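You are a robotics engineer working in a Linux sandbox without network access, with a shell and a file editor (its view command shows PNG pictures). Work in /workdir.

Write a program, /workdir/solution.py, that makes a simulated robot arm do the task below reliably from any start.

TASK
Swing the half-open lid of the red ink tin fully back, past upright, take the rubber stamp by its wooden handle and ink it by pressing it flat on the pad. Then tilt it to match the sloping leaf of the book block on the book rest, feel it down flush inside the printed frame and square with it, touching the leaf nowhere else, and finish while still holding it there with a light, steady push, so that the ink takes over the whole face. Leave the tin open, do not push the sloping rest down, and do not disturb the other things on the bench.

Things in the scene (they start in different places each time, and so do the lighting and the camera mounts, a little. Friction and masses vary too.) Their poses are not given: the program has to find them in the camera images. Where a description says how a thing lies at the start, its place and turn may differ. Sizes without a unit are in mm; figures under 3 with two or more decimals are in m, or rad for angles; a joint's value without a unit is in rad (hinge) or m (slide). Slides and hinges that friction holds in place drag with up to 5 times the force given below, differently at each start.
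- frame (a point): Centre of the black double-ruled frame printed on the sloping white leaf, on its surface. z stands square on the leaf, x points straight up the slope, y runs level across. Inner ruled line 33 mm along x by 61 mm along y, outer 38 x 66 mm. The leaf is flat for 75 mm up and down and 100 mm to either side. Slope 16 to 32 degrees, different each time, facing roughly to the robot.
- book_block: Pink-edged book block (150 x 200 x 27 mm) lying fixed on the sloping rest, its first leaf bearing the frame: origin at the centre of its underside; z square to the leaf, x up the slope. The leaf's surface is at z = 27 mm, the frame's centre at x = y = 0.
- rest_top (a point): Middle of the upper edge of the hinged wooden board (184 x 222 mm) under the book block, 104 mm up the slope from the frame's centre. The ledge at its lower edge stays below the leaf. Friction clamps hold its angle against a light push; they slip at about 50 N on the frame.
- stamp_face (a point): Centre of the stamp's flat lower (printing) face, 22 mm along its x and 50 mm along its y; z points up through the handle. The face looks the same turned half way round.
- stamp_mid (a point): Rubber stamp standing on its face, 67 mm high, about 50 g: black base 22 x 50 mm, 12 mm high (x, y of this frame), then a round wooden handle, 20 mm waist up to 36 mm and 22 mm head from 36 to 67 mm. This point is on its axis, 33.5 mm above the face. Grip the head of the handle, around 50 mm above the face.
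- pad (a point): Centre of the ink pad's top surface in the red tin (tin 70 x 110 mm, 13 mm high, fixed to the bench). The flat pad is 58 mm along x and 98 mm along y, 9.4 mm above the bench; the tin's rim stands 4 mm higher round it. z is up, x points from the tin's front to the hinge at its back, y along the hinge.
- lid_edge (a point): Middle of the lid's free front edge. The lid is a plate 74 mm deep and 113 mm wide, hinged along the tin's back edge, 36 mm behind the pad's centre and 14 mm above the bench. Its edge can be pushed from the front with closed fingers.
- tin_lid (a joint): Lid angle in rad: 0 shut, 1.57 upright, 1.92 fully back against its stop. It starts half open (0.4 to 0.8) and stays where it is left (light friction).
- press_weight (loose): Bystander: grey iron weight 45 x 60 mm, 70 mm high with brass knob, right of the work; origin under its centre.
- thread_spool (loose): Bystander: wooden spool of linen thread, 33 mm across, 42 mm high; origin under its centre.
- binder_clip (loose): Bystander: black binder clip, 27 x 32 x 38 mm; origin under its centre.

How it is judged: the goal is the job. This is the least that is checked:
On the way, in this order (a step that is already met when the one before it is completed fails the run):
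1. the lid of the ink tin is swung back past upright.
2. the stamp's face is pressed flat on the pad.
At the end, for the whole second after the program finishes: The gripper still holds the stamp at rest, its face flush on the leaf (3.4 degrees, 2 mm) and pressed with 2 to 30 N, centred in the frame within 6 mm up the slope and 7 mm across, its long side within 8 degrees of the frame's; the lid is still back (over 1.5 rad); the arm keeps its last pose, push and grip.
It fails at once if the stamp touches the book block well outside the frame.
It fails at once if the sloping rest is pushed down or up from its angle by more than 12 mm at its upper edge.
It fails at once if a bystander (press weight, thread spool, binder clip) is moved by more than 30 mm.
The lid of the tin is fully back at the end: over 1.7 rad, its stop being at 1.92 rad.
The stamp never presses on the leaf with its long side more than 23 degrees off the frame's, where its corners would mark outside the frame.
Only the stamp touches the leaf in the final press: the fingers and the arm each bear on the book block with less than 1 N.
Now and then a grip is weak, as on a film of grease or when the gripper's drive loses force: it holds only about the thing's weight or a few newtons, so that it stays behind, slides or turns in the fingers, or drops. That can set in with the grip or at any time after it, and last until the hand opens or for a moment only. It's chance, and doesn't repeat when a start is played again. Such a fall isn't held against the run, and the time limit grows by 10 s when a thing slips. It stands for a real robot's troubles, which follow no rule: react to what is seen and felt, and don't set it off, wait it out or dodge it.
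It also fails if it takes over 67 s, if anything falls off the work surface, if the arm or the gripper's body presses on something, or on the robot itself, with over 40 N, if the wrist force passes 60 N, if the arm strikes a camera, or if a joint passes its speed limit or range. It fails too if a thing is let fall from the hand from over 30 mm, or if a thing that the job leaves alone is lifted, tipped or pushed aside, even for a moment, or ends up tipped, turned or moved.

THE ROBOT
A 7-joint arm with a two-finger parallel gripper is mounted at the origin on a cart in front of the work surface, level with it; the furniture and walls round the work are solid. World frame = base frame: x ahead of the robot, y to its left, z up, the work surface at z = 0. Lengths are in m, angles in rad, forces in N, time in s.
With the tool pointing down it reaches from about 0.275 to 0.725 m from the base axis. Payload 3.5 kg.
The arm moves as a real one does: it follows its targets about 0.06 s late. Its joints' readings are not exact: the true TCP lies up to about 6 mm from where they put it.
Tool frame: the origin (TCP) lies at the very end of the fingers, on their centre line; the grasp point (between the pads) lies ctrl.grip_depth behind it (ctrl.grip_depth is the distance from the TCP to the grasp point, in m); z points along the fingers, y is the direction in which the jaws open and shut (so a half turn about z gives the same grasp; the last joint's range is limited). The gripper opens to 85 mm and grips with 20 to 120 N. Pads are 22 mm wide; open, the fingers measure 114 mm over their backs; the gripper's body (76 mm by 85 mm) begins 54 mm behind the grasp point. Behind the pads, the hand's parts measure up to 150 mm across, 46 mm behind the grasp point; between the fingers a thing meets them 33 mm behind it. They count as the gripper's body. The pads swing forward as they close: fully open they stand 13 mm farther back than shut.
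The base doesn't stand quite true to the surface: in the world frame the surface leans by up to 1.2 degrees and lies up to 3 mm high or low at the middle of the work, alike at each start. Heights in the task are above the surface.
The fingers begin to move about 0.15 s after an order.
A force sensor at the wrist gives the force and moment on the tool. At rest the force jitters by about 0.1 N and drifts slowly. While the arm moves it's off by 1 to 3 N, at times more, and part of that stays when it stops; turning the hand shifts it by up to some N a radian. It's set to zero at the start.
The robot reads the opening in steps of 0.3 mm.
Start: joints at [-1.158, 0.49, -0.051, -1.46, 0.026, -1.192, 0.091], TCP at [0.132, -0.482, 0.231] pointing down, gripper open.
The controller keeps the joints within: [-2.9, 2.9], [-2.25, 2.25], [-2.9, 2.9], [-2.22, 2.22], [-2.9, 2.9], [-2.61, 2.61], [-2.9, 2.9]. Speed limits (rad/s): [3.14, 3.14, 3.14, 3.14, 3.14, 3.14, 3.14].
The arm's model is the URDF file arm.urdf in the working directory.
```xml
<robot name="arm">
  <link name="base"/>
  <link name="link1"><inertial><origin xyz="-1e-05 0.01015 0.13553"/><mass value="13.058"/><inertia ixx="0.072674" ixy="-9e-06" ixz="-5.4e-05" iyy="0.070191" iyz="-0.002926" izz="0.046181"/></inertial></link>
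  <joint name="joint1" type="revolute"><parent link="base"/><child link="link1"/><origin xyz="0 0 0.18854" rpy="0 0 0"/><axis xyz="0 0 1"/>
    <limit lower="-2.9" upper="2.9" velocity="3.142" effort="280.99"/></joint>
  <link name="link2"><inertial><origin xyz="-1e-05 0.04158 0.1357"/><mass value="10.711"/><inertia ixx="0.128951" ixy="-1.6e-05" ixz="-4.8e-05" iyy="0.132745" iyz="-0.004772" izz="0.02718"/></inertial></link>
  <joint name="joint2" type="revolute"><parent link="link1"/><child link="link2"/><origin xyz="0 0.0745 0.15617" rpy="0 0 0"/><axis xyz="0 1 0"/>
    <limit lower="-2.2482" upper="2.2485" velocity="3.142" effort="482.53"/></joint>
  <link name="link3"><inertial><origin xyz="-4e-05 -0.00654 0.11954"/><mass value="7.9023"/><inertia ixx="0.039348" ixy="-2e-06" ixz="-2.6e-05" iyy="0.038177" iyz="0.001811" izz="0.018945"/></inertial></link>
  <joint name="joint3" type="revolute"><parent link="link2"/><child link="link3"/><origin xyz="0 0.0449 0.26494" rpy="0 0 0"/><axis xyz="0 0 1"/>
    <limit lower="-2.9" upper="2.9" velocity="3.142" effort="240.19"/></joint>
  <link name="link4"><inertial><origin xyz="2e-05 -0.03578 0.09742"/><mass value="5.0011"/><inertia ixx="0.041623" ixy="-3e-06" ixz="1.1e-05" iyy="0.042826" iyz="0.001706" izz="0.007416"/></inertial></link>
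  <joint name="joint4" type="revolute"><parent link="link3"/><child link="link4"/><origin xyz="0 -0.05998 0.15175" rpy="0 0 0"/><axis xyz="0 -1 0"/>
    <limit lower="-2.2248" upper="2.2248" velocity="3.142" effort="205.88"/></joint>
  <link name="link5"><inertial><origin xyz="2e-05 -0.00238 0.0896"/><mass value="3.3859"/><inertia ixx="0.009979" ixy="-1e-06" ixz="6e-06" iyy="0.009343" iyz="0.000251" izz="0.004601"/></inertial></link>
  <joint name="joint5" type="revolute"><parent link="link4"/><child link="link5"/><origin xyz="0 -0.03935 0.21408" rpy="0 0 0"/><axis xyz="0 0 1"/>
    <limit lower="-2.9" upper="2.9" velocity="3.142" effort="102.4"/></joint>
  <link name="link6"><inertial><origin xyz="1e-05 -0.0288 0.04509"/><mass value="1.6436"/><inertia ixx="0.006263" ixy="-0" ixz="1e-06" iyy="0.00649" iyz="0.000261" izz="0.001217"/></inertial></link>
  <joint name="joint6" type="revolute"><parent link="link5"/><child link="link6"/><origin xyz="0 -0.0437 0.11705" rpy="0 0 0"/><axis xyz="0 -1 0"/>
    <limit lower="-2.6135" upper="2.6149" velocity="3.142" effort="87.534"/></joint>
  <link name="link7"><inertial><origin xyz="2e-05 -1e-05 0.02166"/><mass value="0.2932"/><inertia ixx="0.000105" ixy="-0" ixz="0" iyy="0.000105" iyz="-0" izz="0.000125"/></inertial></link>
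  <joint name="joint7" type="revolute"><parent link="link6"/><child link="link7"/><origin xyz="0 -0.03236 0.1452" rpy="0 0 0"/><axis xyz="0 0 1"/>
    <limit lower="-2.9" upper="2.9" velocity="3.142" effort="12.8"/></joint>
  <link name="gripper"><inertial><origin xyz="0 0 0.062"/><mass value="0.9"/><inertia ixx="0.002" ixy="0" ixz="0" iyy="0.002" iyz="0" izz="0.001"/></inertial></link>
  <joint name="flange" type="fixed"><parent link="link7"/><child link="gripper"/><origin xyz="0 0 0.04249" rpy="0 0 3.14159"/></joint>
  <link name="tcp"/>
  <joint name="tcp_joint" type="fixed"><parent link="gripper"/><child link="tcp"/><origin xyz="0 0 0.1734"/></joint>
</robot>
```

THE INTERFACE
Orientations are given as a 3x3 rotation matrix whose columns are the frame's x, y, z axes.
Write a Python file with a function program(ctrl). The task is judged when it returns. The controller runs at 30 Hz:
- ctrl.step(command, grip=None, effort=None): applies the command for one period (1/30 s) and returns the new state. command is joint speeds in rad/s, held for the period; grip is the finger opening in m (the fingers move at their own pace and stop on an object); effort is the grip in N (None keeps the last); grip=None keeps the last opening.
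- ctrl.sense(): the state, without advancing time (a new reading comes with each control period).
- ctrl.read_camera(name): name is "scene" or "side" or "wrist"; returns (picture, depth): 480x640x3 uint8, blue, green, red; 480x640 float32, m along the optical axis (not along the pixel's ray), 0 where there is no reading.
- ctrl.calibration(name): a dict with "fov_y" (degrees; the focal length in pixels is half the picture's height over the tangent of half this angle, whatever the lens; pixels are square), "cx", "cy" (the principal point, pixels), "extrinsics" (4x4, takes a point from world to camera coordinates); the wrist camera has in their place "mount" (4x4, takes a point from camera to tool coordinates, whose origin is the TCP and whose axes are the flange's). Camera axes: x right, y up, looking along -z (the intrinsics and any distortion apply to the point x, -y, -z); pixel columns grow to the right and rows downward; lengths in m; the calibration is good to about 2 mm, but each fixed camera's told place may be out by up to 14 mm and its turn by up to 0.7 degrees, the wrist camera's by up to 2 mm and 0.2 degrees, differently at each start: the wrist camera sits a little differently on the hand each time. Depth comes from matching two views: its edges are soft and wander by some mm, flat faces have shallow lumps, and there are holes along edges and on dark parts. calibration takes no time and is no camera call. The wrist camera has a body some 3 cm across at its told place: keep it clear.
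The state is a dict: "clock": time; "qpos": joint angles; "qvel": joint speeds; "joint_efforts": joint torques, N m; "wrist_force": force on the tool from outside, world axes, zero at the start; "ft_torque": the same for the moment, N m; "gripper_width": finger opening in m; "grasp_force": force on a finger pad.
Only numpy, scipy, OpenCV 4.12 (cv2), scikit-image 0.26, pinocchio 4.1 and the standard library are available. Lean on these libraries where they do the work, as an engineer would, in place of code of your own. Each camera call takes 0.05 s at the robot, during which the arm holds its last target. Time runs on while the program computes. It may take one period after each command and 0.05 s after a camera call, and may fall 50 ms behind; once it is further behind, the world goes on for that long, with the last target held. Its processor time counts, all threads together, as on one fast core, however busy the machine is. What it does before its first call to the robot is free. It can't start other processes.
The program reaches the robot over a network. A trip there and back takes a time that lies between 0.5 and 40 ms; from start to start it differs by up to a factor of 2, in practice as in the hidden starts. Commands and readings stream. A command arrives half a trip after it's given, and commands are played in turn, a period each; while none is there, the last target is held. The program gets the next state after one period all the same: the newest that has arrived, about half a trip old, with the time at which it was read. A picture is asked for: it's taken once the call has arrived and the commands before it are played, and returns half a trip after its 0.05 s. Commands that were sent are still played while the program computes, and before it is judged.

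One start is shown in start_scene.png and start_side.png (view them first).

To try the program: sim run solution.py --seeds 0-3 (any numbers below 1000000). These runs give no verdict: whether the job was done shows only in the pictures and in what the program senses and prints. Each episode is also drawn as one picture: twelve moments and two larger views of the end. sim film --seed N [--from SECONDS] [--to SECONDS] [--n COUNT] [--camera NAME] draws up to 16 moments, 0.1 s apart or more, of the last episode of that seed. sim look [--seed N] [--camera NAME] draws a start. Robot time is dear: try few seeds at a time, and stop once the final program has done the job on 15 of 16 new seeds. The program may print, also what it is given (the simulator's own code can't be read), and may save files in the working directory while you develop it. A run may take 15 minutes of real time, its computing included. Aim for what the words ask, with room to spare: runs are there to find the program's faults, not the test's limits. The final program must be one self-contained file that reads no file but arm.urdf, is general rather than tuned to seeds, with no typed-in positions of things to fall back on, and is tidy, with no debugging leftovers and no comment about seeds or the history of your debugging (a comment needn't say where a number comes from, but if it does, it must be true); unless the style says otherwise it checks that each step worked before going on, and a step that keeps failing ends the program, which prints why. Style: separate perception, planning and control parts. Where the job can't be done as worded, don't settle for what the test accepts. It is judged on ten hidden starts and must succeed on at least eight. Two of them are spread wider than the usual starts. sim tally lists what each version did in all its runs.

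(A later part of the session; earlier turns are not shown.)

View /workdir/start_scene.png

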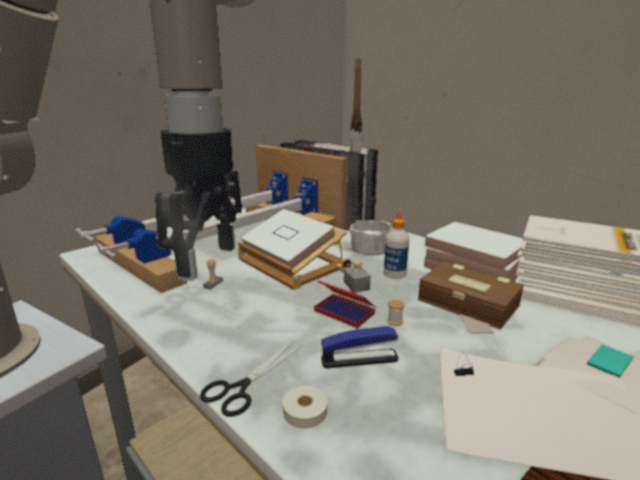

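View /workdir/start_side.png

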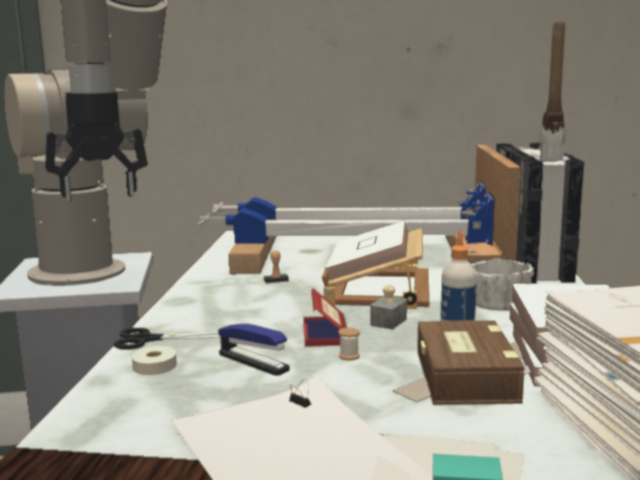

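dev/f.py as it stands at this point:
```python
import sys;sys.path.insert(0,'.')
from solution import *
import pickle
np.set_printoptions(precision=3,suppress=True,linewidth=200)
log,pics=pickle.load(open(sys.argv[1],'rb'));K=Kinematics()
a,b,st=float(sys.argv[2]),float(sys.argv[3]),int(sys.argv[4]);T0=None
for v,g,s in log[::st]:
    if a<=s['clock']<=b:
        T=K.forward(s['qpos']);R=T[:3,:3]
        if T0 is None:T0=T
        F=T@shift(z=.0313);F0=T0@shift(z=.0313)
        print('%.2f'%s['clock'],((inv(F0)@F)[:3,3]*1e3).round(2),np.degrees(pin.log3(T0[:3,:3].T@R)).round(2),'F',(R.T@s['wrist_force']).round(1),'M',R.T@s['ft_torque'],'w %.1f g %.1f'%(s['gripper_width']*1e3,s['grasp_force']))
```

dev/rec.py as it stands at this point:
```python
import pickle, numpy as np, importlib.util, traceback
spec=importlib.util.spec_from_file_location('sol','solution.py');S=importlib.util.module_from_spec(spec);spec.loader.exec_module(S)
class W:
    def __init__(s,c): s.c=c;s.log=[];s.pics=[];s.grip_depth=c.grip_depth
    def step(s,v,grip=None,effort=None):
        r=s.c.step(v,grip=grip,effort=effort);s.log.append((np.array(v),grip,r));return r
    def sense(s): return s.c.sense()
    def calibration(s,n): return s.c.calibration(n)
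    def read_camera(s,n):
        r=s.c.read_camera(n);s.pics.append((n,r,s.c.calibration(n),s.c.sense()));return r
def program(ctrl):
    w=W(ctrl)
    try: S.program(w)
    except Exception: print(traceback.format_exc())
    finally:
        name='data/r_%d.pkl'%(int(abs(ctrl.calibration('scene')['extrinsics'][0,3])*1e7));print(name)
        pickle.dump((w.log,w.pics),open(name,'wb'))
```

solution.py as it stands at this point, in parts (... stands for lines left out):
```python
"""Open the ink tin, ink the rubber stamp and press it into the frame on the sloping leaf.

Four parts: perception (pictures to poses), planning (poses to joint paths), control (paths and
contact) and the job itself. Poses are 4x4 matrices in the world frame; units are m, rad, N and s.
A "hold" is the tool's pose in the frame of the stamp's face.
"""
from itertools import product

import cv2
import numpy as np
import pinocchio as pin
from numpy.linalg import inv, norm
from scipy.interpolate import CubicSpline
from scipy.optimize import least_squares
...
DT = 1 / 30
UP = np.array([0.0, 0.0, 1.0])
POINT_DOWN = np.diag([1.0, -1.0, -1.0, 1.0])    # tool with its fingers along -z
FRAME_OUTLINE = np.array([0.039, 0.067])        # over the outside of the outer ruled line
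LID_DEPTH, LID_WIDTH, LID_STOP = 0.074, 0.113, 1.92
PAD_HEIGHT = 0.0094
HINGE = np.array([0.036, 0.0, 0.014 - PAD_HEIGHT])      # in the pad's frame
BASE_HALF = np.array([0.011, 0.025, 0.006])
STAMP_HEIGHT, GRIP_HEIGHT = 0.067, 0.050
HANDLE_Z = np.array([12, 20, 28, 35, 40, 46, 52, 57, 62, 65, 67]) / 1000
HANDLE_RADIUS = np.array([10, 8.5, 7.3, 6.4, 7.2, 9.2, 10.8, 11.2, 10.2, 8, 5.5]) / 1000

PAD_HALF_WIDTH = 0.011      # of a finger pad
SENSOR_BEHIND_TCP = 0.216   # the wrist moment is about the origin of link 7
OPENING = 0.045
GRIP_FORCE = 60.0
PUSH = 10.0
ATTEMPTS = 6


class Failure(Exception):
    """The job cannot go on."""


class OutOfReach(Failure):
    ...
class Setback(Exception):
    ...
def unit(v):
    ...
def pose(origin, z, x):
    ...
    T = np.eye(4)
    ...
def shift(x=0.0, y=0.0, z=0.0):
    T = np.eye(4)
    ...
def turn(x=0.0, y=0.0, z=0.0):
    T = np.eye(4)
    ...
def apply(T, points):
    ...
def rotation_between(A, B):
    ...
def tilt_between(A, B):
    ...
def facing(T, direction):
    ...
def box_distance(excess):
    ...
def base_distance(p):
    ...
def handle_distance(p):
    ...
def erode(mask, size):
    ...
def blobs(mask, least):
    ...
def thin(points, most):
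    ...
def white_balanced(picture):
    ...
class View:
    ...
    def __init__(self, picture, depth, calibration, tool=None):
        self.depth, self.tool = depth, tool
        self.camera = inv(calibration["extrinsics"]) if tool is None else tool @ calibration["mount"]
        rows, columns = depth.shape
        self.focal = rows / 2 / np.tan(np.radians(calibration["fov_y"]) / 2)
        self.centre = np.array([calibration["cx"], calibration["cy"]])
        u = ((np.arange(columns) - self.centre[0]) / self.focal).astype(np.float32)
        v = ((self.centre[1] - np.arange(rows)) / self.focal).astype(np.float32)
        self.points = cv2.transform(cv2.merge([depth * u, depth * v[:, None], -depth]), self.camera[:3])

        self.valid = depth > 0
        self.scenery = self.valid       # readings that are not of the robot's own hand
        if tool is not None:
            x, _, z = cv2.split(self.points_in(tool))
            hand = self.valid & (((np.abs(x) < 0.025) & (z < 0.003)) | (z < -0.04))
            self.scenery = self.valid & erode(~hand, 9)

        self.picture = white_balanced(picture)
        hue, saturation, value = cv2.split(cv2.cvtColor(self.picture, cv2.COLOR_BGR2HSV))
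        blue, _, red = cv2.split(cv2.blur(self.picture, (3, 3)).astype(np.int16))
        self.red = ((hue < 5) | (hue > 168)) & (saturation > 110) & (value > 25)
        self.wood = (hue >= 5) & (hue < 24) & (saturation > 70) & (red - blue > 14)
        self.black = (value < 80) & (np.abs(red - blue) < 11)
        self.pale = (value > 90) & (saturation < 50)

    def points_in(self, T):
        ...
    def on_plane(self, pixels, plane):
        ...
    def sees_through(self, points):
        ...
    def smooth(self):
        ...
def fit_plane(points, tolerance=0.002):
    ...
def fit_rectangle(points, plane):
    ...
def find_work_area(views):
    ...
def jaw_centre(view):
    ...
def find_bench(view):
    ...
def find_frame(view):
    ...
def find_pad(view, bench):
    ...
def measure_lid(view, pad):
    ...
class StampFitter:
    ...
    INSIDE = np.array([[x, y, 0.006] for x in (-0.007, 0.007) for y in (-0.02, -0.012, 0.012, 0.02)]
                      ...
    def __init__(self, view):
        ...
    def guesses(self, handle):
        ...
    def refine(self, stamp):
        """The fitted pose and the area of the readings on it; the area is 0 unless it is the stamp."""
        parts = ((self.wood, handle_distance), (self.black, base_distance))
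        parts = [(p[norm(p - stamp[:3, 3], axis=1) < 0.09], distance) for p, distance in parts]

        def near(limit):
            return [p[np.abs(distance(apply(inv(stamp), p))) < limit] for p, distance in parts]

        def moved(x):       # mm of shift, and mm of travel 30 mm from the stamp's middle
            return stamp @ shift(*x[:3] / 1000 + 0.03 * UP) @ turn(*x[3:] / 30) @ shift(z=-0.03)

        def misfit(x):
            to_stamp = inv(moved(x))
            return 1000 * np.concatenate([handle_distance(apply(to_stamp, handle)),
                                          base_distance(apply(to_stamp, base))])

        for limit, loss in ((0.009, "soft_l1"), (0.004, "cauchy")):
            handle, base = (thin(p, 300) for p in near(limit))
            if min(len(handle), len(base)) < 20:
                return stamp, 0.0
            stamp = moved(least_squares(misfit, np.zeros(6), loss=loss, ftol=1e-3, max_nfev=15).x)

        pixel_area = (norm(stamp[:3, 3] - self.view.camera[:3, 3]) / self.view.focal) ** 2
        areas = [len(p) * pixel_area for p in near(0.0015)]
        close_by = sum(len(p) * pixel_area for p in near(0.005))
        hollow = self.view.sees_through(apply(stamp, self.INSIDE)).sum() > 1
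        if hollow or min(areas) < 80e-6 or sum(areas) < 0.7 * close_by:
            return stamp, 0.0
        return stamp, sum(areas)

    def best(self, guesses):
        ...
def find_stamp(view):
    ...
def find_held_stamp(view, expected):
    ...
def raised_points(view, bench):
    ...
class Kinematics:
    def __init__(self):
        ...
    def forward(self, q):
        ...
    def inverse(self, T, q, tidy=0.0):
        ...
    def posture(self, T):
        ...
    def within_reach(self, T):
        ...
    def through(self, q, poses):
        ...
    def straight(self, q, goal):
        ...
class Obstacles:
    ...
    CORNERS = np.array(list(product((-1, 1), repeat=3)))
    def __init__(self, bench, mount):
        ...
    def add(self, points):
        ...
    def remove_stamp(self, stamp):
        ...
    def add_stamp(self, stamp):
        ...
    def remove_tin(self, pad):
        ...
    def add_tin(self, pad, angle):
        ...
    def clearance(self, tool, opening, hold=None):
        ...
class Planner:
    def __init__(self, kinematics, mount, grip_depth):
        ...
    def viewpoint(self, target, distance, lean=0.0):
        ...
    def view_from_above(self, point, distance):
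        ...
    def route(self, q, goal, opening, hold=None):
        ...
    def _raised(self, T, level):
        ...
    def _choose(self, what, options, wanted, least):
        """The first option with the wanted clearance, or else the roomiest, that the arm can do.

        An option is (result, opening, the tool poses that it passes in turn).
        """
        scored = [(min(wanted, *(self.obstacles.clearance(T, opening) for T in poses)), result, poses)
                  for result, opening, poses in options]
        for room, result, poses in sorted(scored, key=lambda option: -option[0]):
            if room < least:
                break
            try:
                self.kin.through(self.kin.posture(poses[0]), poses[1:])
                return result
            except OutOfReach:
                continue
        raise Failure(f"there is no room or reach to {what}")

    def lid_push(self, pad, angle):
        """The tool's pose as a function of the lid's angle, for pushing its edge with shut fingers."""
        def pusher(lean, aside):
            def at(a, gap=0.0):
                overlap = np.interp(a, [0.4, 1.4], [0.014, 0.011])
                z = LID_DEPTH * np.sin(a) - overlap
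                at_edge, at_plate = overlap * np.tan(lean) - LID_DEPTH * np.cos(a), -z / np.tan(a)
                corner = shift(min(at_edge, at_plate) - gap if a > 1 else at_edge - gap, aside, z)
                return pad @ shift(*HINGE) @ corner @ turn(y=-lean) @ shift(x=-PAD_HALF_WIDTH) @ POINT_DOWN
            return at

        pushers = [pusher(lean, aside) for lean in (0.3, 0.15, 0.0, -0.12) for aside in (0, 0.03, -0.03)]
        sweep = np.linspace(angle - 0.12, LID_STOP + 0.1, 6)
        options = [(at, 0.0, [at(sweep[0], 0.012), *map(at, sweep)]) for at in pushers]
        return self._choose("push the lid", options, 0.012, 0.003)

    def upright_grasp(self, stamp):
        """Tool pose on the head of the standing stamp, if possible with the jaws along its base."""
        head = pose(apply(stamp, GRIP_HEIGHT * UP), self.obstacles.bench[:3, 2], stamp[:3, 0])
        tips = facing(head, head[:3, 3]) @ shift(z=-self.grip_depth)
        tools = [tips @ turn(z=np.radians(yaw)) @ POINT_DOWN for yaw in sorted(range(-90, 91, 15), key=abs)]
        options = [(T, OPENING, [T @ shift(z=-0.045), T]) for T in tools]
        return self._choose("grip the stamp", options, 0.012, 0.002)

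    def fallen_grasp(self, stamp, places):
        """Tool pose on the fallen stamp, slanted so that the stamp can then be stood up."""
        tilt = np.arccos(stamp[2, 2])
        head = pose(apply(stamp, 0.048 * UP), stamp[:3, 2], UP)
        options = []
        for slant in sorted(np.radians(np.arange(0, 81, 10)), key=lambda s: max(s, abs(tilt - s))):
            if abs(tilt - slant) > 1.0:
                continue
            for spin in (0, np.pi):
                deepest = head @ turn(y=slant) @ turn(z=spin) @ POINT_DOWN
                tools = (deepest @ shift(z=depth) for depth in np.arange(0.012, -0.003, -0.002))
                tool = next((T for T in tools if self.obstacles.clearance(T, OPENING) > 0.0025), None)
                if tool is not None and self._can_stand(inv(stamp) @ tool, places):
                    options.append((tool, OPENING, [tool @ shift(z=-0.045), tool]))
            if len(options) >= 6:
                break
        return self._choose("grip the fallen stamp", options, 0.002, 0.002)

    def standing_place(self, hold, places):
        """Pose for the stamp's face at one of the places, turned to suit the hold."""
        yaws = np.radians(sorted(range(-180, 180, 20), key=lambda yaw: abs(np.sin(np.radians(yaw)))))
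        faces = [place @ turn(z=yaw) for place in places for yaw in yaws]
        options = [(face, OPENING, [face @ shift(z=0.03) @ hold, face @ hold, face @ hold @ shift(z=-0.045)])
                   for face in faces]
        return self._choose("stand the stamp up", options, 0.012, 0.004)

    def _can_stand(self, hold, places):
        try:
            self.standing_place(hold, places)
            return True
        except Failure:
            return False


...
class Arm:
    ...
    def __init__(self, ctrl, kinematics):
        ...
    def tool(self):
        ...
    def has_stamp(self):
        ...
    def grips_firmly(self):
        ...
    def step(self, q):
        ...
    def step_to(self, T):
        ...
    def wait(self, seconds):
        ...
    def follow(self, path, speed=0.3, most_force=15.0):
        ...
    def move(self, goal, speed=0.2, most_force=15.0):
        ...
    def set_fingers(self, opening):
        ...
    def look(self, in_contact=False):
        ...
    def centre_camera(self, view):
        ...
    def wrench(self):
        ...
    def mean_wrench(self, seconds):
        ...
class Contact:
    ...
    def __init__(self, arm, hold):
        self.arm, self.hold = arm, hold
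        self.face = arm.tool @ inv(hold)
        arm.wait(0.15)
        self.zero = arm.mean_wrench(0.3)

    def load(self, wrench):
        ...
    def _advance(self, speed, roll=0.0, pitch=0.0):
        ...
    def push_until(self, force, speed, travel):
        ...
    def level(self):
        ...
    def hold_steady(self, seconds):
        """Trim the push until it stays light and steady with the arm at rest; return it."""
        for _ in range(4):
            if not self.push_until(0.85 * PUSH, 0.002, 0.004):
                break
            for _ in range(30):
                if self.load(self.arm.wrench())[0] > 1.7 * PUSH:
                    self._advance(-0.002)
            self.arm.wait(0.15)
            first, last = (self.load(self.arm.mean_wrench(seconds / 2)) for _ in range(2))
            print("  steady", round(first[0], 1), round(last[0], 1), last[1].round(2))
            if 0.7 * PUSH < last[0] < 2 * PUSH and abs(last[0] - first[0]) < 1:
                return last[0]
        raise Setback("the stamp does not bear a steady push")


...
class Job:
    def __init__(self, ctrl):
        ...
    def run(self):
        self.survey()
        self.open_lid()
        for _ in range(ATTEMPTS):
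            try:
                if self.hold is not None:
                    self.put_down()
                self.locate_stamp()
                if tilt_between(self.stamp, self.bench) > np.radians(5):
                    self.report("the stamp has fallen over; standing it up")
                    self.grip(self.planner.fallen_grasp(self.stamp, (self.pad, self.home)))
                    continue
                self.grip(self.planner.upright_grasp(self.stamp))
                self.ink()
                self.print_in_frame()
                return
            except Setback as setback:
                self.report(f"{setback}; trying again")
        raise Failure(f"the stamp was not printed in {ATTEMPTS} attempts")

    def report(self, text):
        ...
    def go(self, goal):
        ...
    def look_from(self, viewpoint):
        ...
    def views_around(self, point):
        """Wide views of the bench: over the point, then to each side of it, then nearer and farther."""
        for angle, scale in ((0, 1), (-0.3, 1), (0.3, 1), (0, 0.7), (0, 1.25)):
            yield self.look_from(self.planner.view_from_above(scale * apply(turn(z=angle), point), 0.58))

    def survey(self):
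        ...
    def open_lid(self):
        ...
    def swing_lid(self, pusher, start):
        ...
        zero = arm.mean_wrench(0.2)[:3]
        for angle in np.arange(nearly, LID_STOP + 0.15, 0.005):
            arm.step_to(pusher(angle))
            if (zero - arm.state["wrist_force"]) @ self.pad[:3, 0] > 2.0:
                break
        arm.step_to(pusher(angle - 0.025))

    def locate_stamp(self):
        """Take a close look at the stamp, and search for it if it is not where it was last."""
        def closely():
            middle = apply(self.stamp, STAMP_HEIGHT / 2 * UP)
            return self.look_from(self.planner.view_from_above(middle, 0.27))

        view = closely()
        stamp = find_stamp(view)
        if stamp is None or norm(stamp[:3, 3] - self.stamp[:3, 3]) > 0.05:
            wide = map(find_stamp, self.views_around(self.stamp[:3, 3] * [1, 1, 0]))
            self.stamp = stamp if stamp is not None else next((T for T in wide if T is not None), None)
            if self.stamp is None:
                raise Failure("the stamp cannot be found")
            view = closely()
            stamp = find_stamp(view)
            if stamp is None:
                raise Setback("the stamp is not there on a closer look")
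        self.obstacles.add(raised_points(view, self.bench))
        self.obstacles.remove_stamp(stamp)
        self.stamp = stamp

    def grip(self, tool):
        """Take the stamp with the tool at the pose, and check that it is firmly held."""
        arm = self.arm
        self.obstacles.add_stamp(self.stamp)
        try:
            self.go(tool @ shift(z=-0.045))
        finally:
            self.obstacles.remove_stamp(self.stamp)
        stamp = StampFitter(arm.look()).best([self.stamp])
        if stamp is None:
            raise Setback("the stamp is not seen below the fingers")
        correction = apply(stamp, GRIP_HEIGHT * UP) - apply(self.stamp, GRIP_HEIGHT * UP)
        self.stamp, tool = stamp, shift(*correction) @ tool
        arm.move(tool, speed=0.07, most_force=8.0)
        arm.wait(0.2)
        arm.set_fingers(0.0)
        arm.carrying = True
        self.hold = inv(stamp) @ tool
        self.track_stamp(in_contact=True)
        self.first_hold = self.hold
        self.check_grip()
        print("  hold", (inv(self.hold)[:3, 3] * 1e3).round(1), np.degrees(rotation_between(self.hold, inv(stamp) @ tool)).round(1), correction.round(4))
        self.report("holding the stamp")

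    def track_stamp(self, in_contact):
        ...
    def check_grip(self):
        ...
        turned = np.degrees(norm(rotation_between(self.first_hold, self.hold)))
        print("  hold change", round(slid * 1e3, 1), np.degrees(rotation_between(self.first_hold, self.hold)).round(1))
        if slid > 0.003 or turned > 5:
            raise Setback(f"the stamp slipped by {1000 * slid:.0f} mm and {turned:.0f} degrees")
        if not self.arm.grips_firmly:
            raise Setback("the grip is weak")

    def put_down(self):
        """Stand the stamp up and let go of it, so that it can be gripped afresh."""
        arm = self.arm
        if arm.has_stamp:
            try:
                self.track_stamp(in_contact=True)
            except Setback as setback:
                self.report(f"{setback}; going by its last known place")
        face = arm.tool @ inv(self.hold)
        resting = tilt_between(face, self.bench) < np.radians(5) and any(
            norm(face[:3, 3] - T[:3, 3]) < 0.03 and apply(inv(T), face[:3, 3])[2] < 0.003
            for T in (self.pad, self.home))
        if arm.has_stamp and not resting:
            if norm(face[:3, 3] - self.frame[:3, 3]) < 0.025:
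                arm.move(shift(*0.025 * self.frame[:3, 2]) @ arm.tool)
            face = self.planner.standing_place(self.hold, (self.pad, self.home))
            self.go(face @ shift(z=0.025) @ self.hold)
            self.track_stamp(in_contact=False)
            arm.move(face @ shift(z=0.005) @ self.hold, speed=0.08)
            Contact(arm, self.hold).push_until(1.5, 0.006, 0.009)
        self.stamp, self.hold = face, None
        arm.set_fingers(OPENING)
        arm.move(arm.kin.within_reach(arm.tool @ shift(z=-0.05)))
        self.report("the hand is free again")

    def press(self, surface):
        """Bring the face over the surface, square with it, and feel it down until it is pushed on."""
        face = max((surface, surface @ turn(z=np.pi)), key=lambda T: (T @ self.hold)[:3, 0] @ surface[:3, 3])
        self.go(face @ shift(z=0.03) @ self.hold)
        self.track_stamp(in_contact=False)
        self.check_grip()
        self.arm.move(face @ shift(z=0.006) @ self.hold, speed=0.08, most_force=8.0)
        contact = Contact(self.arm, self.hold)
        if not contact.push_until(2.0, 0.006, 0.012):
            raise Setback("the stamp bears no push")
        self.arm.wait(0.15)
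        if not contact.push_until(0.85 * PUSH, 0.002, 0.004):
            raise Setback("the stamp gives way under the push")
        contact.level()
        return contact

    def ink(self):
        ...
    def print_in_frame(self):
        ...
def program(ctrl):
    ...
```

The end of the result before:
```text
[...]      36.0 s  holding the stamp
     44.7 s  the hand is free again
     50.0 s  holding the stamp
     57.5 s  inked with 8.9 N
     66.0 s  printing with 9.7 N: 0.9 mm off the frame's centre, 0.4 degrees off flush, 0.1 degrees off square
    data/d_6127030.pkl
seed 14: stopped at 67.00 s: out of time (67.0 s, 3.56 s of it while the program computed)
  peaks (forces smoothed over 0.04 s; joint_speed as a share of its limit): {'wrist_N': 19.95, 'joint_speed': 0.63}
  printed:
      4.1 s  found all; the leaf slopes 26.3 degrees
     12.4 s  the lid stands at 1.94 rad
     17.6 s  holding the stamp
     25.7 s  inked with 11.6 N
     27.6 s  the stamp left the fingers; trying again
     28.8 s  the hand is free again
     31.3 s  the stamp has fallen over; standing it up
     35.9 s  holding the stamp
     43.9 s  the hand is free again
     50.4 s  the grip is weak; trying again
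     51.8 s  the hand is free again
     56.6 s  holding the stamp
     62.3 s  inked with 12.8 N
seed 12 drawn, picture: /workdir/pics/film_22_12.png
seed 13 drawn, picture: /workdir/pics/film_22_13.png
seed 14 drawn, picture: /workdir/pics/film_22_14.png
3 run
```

```bash
cd /workdir; sim film --seed 12 --from 24 --to 66 --n 16 --camera wrist; ls -t pics | head -3; ls -la data | tail -12
```

View /workdir/pics/film_22_13.png

```text
picture: /workdir/pics/part_0_12.png
part_0_12.png
film_22_14.png
film_22_13.png
-rw-r--r-- 1 agent agent 28455717 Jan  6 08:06 r_5932890.pkl
-rw-r--r-- 1 agent agent 41417612 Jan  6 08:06 r_5983804.pkl
-rw-r--r-- 1 agent agent 28393488 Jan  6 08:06 r_6064553.pkl
-rw-r--r-- 1 agent agent 32753848 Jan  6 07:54 r_6085584.pkl
-rw-r--r-- 1 agent agent 28430727 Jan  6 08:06 r_6119721.pkl
-rw-r--r-- 1 agent agent 28422558 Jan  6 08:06 r_6225561.pkl
-rw-r--r-- 1 agent agent 12905066 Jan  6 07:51 sv1.pkl
-rw-r--r-- 1 agent agent 12905066 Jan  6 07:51 sv2.pkl
-rw-r--r-- 1 agent agent 12905066 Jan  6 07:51 sv3.pkl
-rw-r--r-- 1 agent agent 12905066 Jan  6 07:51 sv4.pkl
-rw-r--r-- 1 agent agent 12905066 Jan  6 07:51 sv5.pkl
-rw-r--r-- 1 agent agent 12905066 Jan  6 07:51 sv6.pkl
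```

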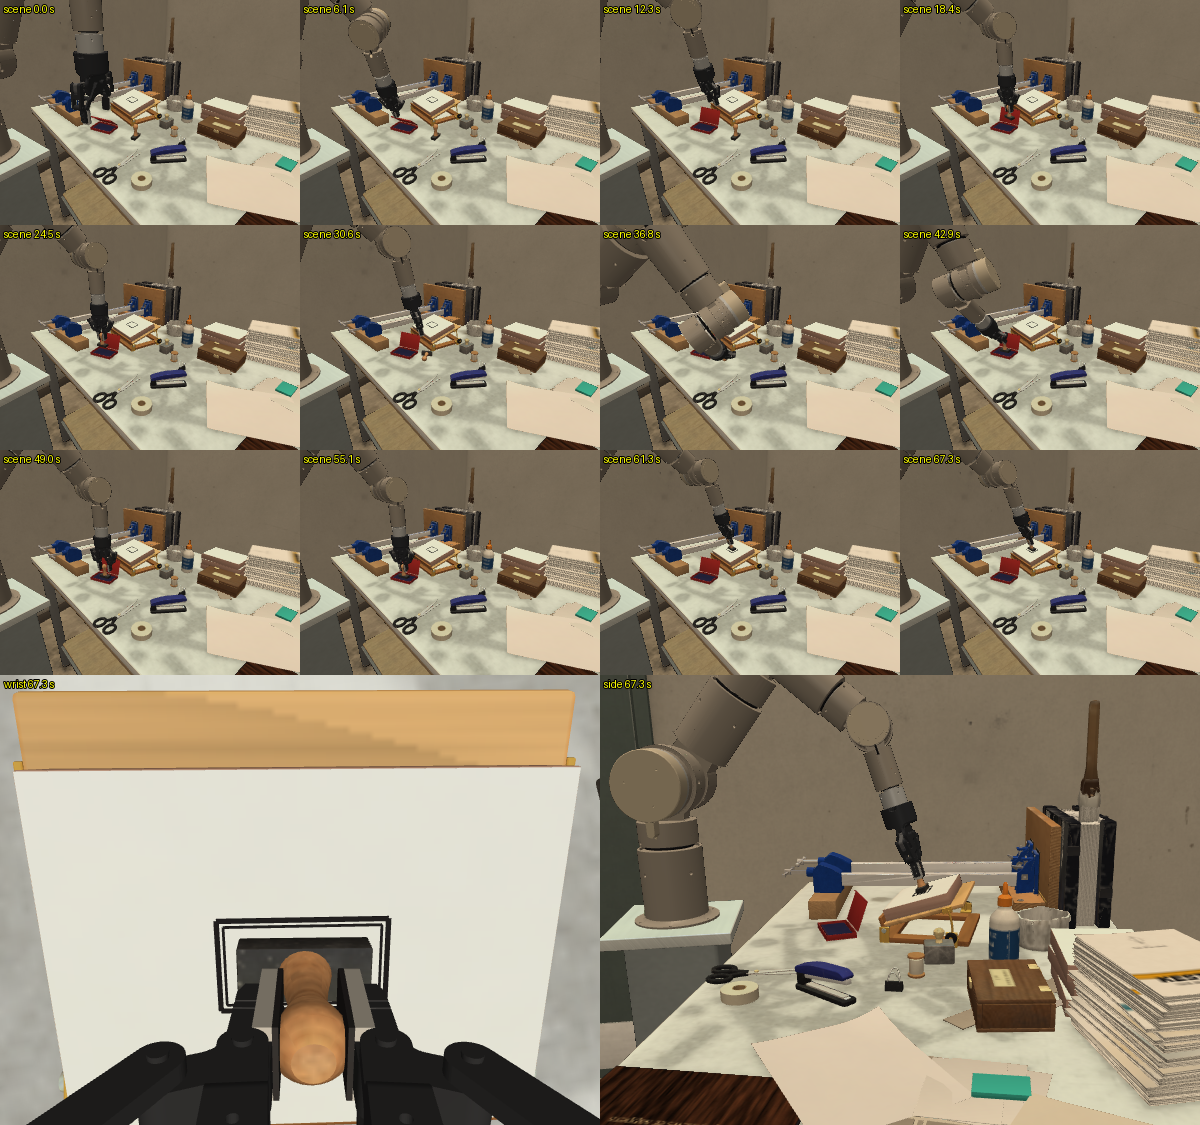

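View /workdir/pics/part_0_12.png

```bash
cd /workdir; ls -la data/d_*; python3 dev/f.py data/d_6127030.pkl 26 50 15 | cut -c1-75
```

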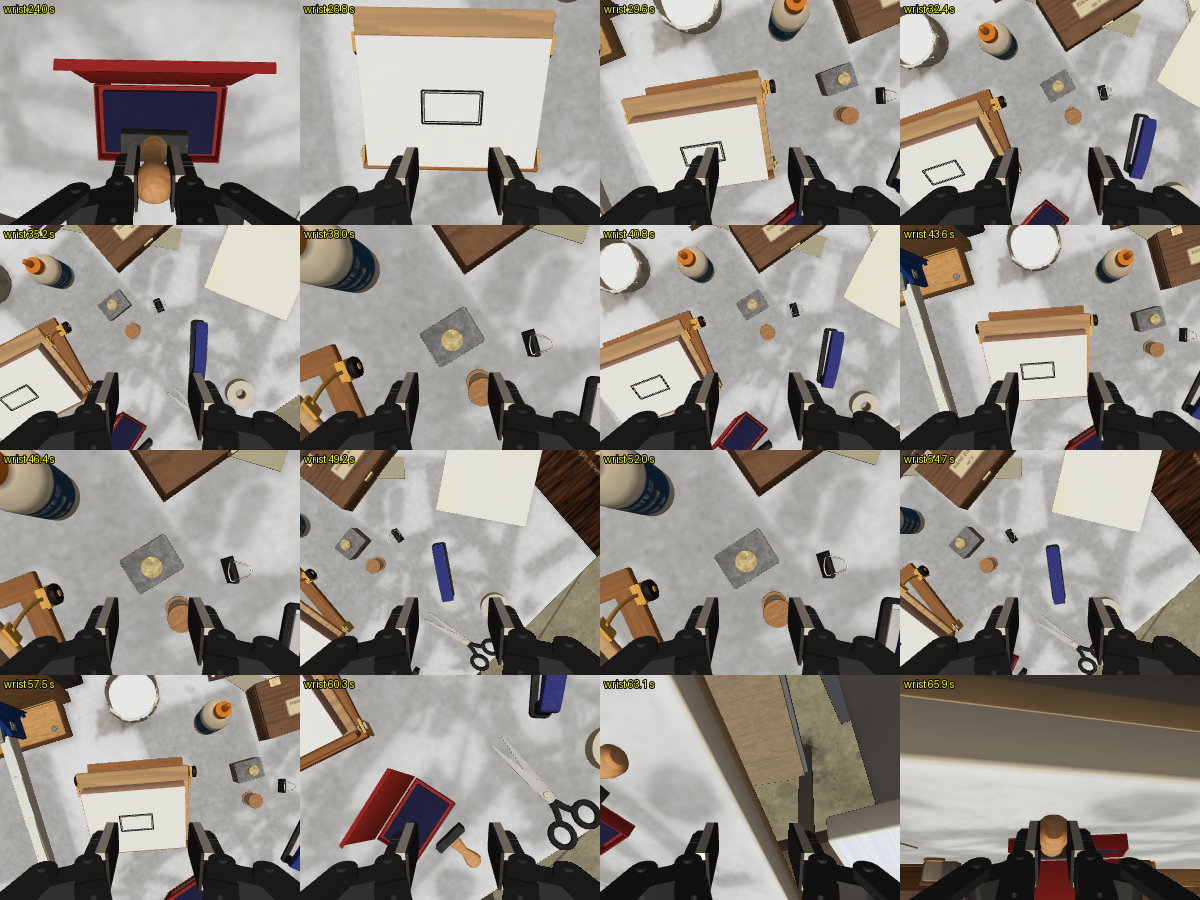

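```text
-rw-r--r-- 1 agent agent 26167375 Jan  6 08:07 data/d_5886683.pkl
-rw-r--r-- 1 agent agent 41478311 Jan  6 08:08 data/d_5989953.pkl
-rw-r--r-- 1 agent agent 67108864 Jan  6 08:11 data/d_6049504.pkl
-rw-r--r-- 1 agent agent 37122994 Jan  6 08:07 data/d_6101577.pkl
-rw-r--r-- 1 agent agent 54704420 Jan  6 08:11 data/d_6127030.pkl
26.20 [0. 0. 0.] [ 0.  0. -0.] F [0.1 0.  0.2] M [ 0.049 -0.26   0.008] w 7
26.70 [ 0.51  0.37 -1.24] [-0.02  0.07  0.  ] F [0.6 0.3 1.3] M [ 0.056 -0.
27.20 [  1.63   1.4  -52.14] [-0.06  0.25  0.09] F [0.2 0.1 0.4] M [ 0.05  
27.70 [  12.17    7.9  -117.87] [ 2.09 -4.68  3.24] F [ 0.7  0.6 -1. ] M [-
28.38 [   5.24   14.76 -108.81] [ 2.06 -4.76  4.01] F [ 0.3 -0.8 -0.2] M [ 
28.88 [-105.59  121.57  -23.83] [-0.97 -5.35 16.25] F [-0.5  0.5  1.1] M [-
29.38 [-144.4   145.72   -8.01] [-1.87 -5.32 19.75] F [ 0.1 -0.1  0.2] M [-
31.54 [-155.55  149.29   -1.89] [-0.61 -6.64 17.07] F [ 0.6 -0.7  0.7] M [ 
32.04 [-210.15  148.71   31.04] [ 11.17 -10.11   2.47] F [ 0.7 -0.1  0.7] M
32.54 [-220.22  133.12   55.63] [ 28.62   5.02 -18.88] F [ 0.2 -0.1 -0.4] M
33.04 [-179.87  154.58   52.63] [ 28.84  27.68 -33.5 ] F [ 0.4  0.3 -0.3] M
33.54 [-167.58  162.62   48.48] [ 27.09  32.8  -36.48] F [-0.5  0.5  0.2] M
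34.12 [-171.34  161.43   62.23] [ 27.14  32.89 -36.44] F [-0.   0.3  0.2] M
34.62 [-163.63  149.13   76.7 ] [ 26.97  32.9  -36.49] F [-0.3  0.4  0.2] M
35.12 [-156.01  132.96   94.34] [ 27.05  32.87 -36.47] F [-0.1  0.3  0. ] M
35.62 [-156.01  132.82   94.33] [ 27.07  32.88 -36.48] F [ 0.2 -0.1 -0.7] M
36.27 [-156.04  132.82   94.3 ] [ 27.07  32.88 -36.46] F [ 0.5  0.9 -0.9] M
37.25 [-134.67  135.54   23.97] [ 27.14  33.   -36.31] F [ 0.1 -0.4 -0.2] M
37.75 [-122.63  137.59  -20.32] [ 27.27  32.81 -36.09] F [-0.6  0.3  0.4] M
38.25 [-120.95  130.47  -21.11] [ 29.69  28.65 -22.47] F [-0.4  0.8  1.1] M
38.75 [-120.13  105.45  -24.91] [34.85 16.35 19.09] F [ 0.4 -0.3 -0.4] M [-
39.25 [-131.42   74.27  -29.91] [37.   -0.42 76.94] F [-0.1  0.2 -0.4] M [-
39.75 [-152.58   51.39  -34.05] [ 34.88 -14.37 126.67] F [0.2 1.2 0.1] M [-
40.25 [-165.85   42.18  -35.94] [ 32.77 -20.71 149.65] F [0.3 0.6 0.6] M [-
40.75 [-167.96   42.03  -30.37] [ 32.76 -20.78 151.46] F [-0.4 -0.1 -0. ] M
41.25 [-182.1    39.38   11.93] [ 32.41 -21.24 151.86] F [ 0.3 -0.2  0.3] M
41.90 [-186.65   37.64   28.3 ] [ 32.16 -21.14 152.18] F [0.3 0.6 0.4] M [-
42.40 [-187.7    37.54   31.22] [ 32.09 -21.12 152.23] F [-0.   0.4  0.4] M
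42.90 [-188.24   37.65   33.11] [ 32.11 -21.05 152.21] F [0.  0.1 0.4] M [-
43.40 [-189.33   37.41   36.21] [ 32.09 -21.09 152.24] F [0.2 0.  0.7] M [-
43.90 [-189.66   37.57   37.84] [ 32.09 -21.06 152.27] F [-0.4 -0.5 -0. ] M
44.40 [-195.93   40.87   24.84] [ 31.94 -21.52 152.29] F [0.1 0.2 0.7] M [-
44.90 [-209.38   50.96   -6.17] [ 31.45 -21.19 150.76] F [-0.1 -1.1 -0.3] M
45.40 [-271.88   12.14  -15.83] [ 15.82 -17.88  91.24] F [-1.4  1.   0.9] M
45.90 [-211.19   47.39  -52.84] [ 1.79 -6.86 17.14] F [ 1.3 -0.7 -0.8] M [-
46.58 [-193.64   49.45  -59.48] [ 0.42 -5.2  10.43] F [-0.  -0.2  0.2] M [-
47.08 [-187.84   51.97  -20.87] [  3.08 -12.39 -14.78] F [1.  1.4 0.6] M [ 
47.58 [-188.69   51.08    2.26] [  5.91 -15.59 -27.02] F [ 0.3  0.3 -1.6] M
48.15 [-195.12   49.51   14.83] [  6.07 -15.9  -27.02] F [ 0.3  0.5 -0.1] M
48.65 [-203.44   47.24   43.95] [  6.1  -15.85 -27.03] F [0.5 0.5 0.4] M [ 
49.15 [-207.46   46.4    57.53] [  6.09 -15.83 -27.02] F [ 0.3  0.2 -0.1] M
49.65 [-207.18   46.58   57.42] [  6.07 -15.81 -27.02] F [-0.2  0.4 -5.8] M
```

```bash
cd /workdir; rm data/d_6049504.pkl; cat > dev/fp.py <<'E'
import sys;sys.path.insert(0,'.')
from solution import *
import pickle,glob
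np.set_printoptions(precision=3,suppress=True,linewidth=200)
K=Kinematics()
def views():
    for f in sorted(glob.glob('data/sv*')):
        for i,((I,D),c,T) in enumerate(pickle.load(open(f,'rb'))['w']): yield f,i,View(I,D,c,T)
    for f in sorted(glob.glob('data/[rd]_*')):
        for i,p in enumerate(p for p in pickle.load(open(f,'rb'))[1] if p[0]=='wrist'):
            if p[3]['gripper_width']>.03: yield f,i,View(*p[1],p[2],K.forward(p[3]['qpos']))
rows=[]
for f,i,v in views():
    F=StampFitter(v);hue=cv2.cvtColor(v.picture,cv2.COLOR_BGR2HSV)[...,0][F.wood_mask];seen=[]
    for blob in blobs(F.wood_mask,80):
        patch=thin(v.points[blob],500)
        if np.percentile(norm(patch-patch.mean(0),axis=1),95)<.038:
            for g in F.guesses(patch):
                s,a=F.refine(g)
                if a>0 and not any(norm(s[:3,3]-x)<.004 for x in seen):
                    seen.append(s[:3,3]);ar=(norm(s[:3,3]-v.camera[:3,3])/v.focal)**2*1e6
                    dw=abs(handle_distance(apply(inv(s),F.wood)));db=abs(base_distance(apply(inv(s),F.black)))
                    rows.append((int(np.median(hue[dw<.0015])),f[5:],i,s[:3,3],round(np.degrees(np.arccos(s[2,2]))),int((dw<.0015).sum()*ar),int((db<.0015).sum()*ar),'wfrac %.2f bfrac %.2f'%((dw<.0015).sum()/(dw<.008).sum(),(db<.0015).sum()/(db<.012).sum())))
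print(len(rows))
for r in rows:
    if r[0]>15 or r[4]>4 or r[5]<300 or r[6]<200 or float(r[7][-4:])<.6: print(*r)
print(np.bincount([r[0] for r in rows]))
E
python3 dev/fp.py
```

```text
77
20 sv6.pkl 0 [ 0.606 -0.442  0.006] 16 191 279 wfrac 0.85 bfrac 0.41
21 sv6.pkl 1 [ 0.613 -0.441  0.004] 14 522 551 wfrac 0.74 bfrac 0.46
13 sv6.pkl 2 [ 0.341 -0.245  0.001] 1 127 358 wfrac 0.98 bfrac 0.96
16 d_5886683.pkl 1 [ 0.557 -0.54   0.006] 5 186 261 wfrac 0.96 bfrac 0.29
17 d_5886683.pkl 5 [ 0.552 -0.536  0.001] 8 711 149 wfrac 0.88 bfrac 0.29
13 d_5886683.pkl 8 [ 0.527 -0.501  0.026] 108 526 542 wfrac 0.92 bfrac 0.67
13 d_5886683.pkl 9 [ 0.527 -0.499  0.026] 108 669 348 wfrac 0.98 bfrac 0.91
19 d_5989953.pkl 2 [ 0.582 -0.464  0.004] 16 106 139 wfrac 0.94 bfrac 0.42
21 d_5989953.pkl 3 [ 0.582 -0.465  0.003] 16 430 261 wfrac 0.83 bfrac 0.43
21 d_5989953.pkl 10 [ 0.581 -0.471  0.003] 17 505 243 wfrac 0.85 bfrac 0.40
16 d_6101577.pkl 1 [ 0.585 -0.483  0.004] 4 330 100 wfrac 0.94 bfrac 0.20
14 d_6127030.pkl 10 [ 0.451 -0.312  0.011] 90 731 785 wfrac 0.95 bfrac 0.97
14 d_6127030.pkl 11 [ 0.45  -0.309  0.011] 90 810 555 wfrac 0.98 bfrac 0.98
13 d_6127030.pkl 12 [ 0.451 -0.306  0.012] 90 1027 835 wfrac 0.99 bfrac 0.99
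22 r_6119721.pkl 0 [ 0.693 -0.414  0.   ] 15 196 156 wfrac 0.94 bfrac 0.38
17 r_6225561.pkl 1 [ 0.619 -0.451  0.005] 8 378 273 wfrac 0.83 bfrac 0.35
[ 0  0  0  0  0  0  0  0  0  0  9  5 10 17 26  0  2  2  0  1  1  3  1]
```

```bash
cd /workdir; python3 - <<'E'
s=open('solution.py').read()
def rep(a,b):
    global s
    assert s.count(a)==1,(s.count(a),a);s=s.replace(a,b)
def between(a,b,new):
    global s
    i=s.index(a);j=s.index(b,i);s=s[:i]+new+s[j:]
rep("(hue >= 5) & (hue < 24)","(hue >= 5) & (hue < 20)")
between("        pixel_area = (norm","    def best(",'''        # A look-alike, such as a knob on a dark block, has readings beyond the shape or gaps in it.
        counts = np.array([len(p) for p in near(0.0015)])
        explained = counts / np.maximum([len(p) for p in near(0.012)], 1)
        areas = counts * (norm(stamp[:3, 3] - self.view.camera[:3, 3]) / self.view.focal) ** 2
        gaps = self.view.sees_through(apply(stamp, self.INSIDE)).sum()
        return stamp, areas.sum() * (areas.min() > 80e-6 and explained.min() > 0.55 and gaps <= 1)

''')
between("        scored = [(min(wanted","    def lid_push(",'''        def reachable(poses):
            try:
                self.kin.through(self.kin.posture(poses[0]), poses[1:])
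                return True
            except OutOfReach:
                return False

        tight = []
        for result, opening, poses in options:
            if reachable(poses):
                room = min(self.obstacles.clearance(T, opening) for T in poses)
                if room >= wanted:
                    return result
                tight.append((room, result))
        room, result = max(tight, key=lambda option: option[0], default=(-1, None))
        if room < least:
            raise Failure(f"there is no room or reach to {what}")
        return result

''')
between("        options = []\n        for slant","    def _can_stand",'''
        def options():
            slants = sorted(np.radians(np.arange(0, 81, 10)), key=lambda s: max(s, abs(tilt - s)))
            for slant, spin in product(slants, (0, np.pi)):
                on_axis = head @ turn(y=slant) @ turn(z=spin) @ POINT_DOWN
                tools = (on_axis @ shift(z=depth) for depth in np.arange(0.012, -0.003, -0.002))
                tool = next((T for T in tools if self.obstacles.clearance(T, OPENING) > 0.0025), None)
                if abs(tilt - slant) < 1.1 and tool is not None and self._can_stand(inv(stamp) @ tool, places):
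                    yield tool, OPENING, [tool @ shift(z=-APPROACH), tool]

        return self._choose("grip the fallen stamp", options(), 0.002, 0.002)

    def standing_place(self, hold, places):
        """Pose for the stamp's face at one of the places, turned to suit the hold."""
        def awkwardness(place, yaw):    # the stamp crosswise on its place, or the wrist far round
            return 0.6 * abs(np.sin(yaw)) - 0.5 * (place @ turn(z=yaw) @ hold)[:3, 0] @ unit(place[:3, 3])

        yaws = np.radians(np.arange(-180, 180, 20))
        faces = [place @ turn(z=yaw) for place in places
                 for yaw in sorted(yaws, key=lambda yaw: awkwardness(place, yaw))]
        options = [(face, OPENING, [face @ shift(z=HOVER) @ hold, face @ hold,
                                    face @ hold @ shift(z=-APPROACH)]) for face in faces]
        return self._choose("stand the stamp up", options, 0.01, 0.004)

''')
rep("OPENING = 0.045\n","OPENING, WIDE_OPEN = 0.045, 0.085\nAPPROACH = 0.045            # straight run of the open fingers on to the handle\nHOVER = 0.028               # height of the face over a surface before it is lowered\n")
rep("[T @ shift(z=-0.045), T]","[T @ shift(z=-APPROACH), T]")
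rep("""        arm.wait(0.15)
        self.zero""","""        self.zero""")
rep("""        for angle, scale in ((0, 1)""","""        self.arm.opening = WIDE_OPEN
        for angle, scale in ((0, 1)""")
between("    def locate_stamp(self)","        if stamp is None:\n            raise Setback(\"the stamp is not seen below",'''    def locate_stamp(self):
        """Take a close look at the stamp; if it has been lost, search the bench for it first."""
        if self.stamp is None:
            middle = (self.pad[:3, 3] + self.frame[:3, 3] + self.home[:3, 3]) / 3 * [1, 1, 0]
            self.stamp = next((T for T in map(find_stamp, self.views_around(middle)) if T is not None), None)
            if self.stamp is None:
                raise Failure("the stamp cannot be found")
        self.arm.opening = OPENING
        view = self.look_from(self.planner.view_from_above(apply(self.stamp, STAMP_HEIGHT / 2 * UP), 0.27))
        self.obstacles.remove_stamp(self.stamp)
        self.obstacles.add(raised_points(view, self.bench))
        self.stamp = find_stamp(view)
        if self.stamp is None:
            raise Setback("the stamp is not where it was")

    def grip(self, standing):
        """Take the stamp by the head of its handle, and check that it is firmly held."""
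        arm = self.arm
        self.obstacles.remove_stamp(self.stamp)
        tool = (self.planner.upright_grasp(self.stamp) if standing
                else self.planner.fallen_grasp(self.stamp, (self.pad, self.home)))
        self.obstacles.add_stamp(self.stamp)
        self.go(tool @ shift(z=-APPROACH))
        stamp = StampFitter(arm.look()).best([self.stamp])
''')
rep("""        if stamp is None:
            raise Setback("the stamp is not seen below the fingers")
""","""        if stamp is None:       # hidden by the fingers
            stamp = self.stamp
""")
rep("""        self.stamp, tool = stamp, shift(*correction) @ tool
""","""        tool = shift(*correction) @ tool
""")
rep("""        arm.carrying = True
        self.hold = inv(stamp) @ tool
""","""        arm.carrying = True
        self.obstacles.remove_stamp(self.stamp)
        self.stamp, self.hold = stamp, inv(stamp) @ tool
        if not standing:
            return
""")
between("                if tilt_between(self.stamp, self.bench) >","                self.ink()",'''                standing = tilt_between(self.stamp, self.bench) < np.radians(5)
                self.grip(standing)
                if not standing:
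                    self.report("picked up the fallen stamp, to stand it up again")
                    continue
''')
between("    def put_down(self)","    def press(self",'''    def put_down(self):
        """Stand the stamp up and let go of it, so that it can be gripped afresh."""
        arm = self.arm

        def update_hold(in_contact):
            with suppress(Setback):     # the fingers may hide the stamp: its last known hold must do
                self.track_stamp(in_contact)

        if arm.has_stamp:
            update_hold(in_contact=True)
        face = arm.tool @ inv(self.hold)
        resting = tilt_between(face, self.bench) < np.radians(5) and any(
            norm(face[:3, 3] - T[:3, 3]) < 0.03 and apply(inv(T), face[:3, 3])[2] < 0.003
            for T in (self.pad, self.stamp) if T[2, 2] > 0.99)
        if arm.has_stamp and not resting:
            if norm(face[:3, 3] - self.frame[:3, 3]) < HOVER:
                arm.move(shift(*HOVER * self.frame[:3, 2]) @ arm.tool)
            face = self.planner.standing_place(self.hold, (self.pad, self.home))
            self.go(face @ shift(z=HOVER) @ self.hold)
            update_hold(in_contact=False)
            arm.move(face @ shift(z=0.005) @ self.hold, speed=0.08)
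            Contact(arm, self.hold).push_until(1.5, 0.008, 0.009)
        if arm.has_stamp:
            self.stamp = face
            self.obstacles.add_stamp(face)
        elif norm(face[:3, 3] - self.stamp[:3, 3]) > 0.1:
            self.stamp = None       # it was dropped on the way, not left behind
        self.hold = None
        arm.set_fingers(OPENING)
        arm.move(arm.kin.within_reach(arm.tool @ shift(z=-APPROACH)))
        self.report("the hand is free again")

''')
rep("from itertools import product","from contextlib import suppress\nfrom itertools import product")
between("        self.go(face @ shift(z=0.03) @ self.hold)","        contact = Contact",'''        self.go(face @ shift(z=HOVER) @ self.hold)
        self.track_stamp(in_contact=False)
        self.check_grip()
        self.arm.move(face @ shift(z=0.006) @ self.hold, speed=0.08, most_force=8.0)
        self.track_stamp(in_contact=False)
        self.check_grip()
''')
rep("ATTEMPTS = 6","ATTEMPTS = 7")
open('solution.py','w').write(s)
import re
for f in('dev/rec.py','dev/drop.py'):
    t=open(f).read()
    t=t.replace("r=s.c.read_camera(n);s.pics.append((n,r,","r=s.c.read_camera(n);n=='wrist' and len(s.pics)<28 and s.pics.append((n,r,");open(f,'w').write(t)
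E
python3 dev/fp.py; python3 dev/c.py data/[rd]_*; python3 dev/pl.py data/r_5932* data/r_61*; python3 dev/wide.py | tail -3
```

```text
67
13 sv6.pkl 2 [ 0.341 -0.245  0.001] 1 127 358 wfrac 0.98 bfrac 0.96
13 d_5886683.pkl 8 [ 0.527 -0.501  0.026] 108 526 542 wfrac 0.92 bfrac 0.67
13 d_5886683.pkl 9 [ 0.527 -0.499  0.026] 108 669 348 wfrac 0.98 bfrac 0.91
14 d_6127030.pkl 10 [ 0.451 -0.312  0.011] 90 731 785 wfrac 0.95 bfrac 0.97
14 d_6127030.pkl 11 [ 0.45  -0.309  0.011] 90 810 555 wfrac 0.98 bfrac 0.98
13 d_6127030.pkl 12 [ 0.451 -0.306  0.012] 90 1027 835 wfrac 0.99 bfrac 0.99
[ 0  0  0  0  0  0  0  0  0  0  9  5 10 17 26]
d_5886683.pkl [ 31.  -2.  90.  10.  12.  99. 100. 401. 348.  86.] [  50.    3.  100.   12.   14.  122.  100. 1059.  922.   99.] [(2, False), (3, False), (7, False)]
d_5989953.pkl [ 45.  -6.  86.  11.  14.  84.  99. 354. 510.  89.] [  62.   -0.  100.   13.   16.  115.  100. 1086.  834.   99.] [(1, False), (2, False), (3, False)]
d_6101577.pkl [ 34.   0.  99.  10.  13. 105. 100. 485. 412.  88.] [  47.    1.  100.   10.   15.  116.  100. 1065.  794.   99.] [(1, False), (2, False), (3, False)]
d_6127030.pkl [ 40.  -3.  94.  11.  12.  98. 100. 408. 418.  90.] [  56.    1.  100.   13.   15.  118.  100. 1066. 1074.   99.] [(1, False), (3, False), (9, False)]
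r_5932890.pkl [ 36.  -1.  99.  12.  14. 105. 100. 481. 362.  91.] [  52.    0.  100.   13.   15.  132.  100. 1125.  773.   99.] [(1, False)]
r_5983804.pkl [ 34.  -1.  99.  12.  14. 103. 100. 473. 314.  91.] [  50.    2.  100.   14.   16.  147.  100. 1062.  779.   99.] [(1, False), (2, False), (3, False)]
r_6064553.pkl [ 41.  -2.  99.  12.  14.  99. 100. 494. 426.  90.] [  56.    0.  100.   13.   15.  115.  100. 1067.  778.   99.] [(1, False), (2, False), (3, False)]
r_6085584.pkl [ 40.  -2.  99.   9.  13.  97. 100. 376. 441.  91.] [  59.    1.  100.   10.   14.  113.  100. 1157.  883.   99.] [(1, False), (3, False)]
r_6119721.pkl [ 35.  -1.  99.  12.  14. 110. 100. 422. 469.  89.] [  53.    0.  100.   13.   15.  132.  100. 1078.  789.   99.] [(2, False), (3, False)]
r_6225561.pkl [ 36.   0.  98.  10.  13. 108. 100. 478. 420.  89.] [  49.    0.  100.   11.   14.  134.  100. 1057.  778.   99.] [(1, False), (2, False), (3, False)]
data/r_5932890.pkl ['50', '40', '60', '60', '40', '40', '40', '70', '60', 'Xg(r0.54 a96)', '40', '80', '60', '80', '80', '40'] 0.6 0.18
data/r_6119721.pkl ['40', '80', '40', '70', 'Xg(r0.52 a48)', '50', '80', '40', '40', '40', '40', '50', '60', 'Xg(r0.49 a92)', '40', '70'] 0.38 0.14
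big 2.3268476490138132
big 2.5074098360162598
0 150
```

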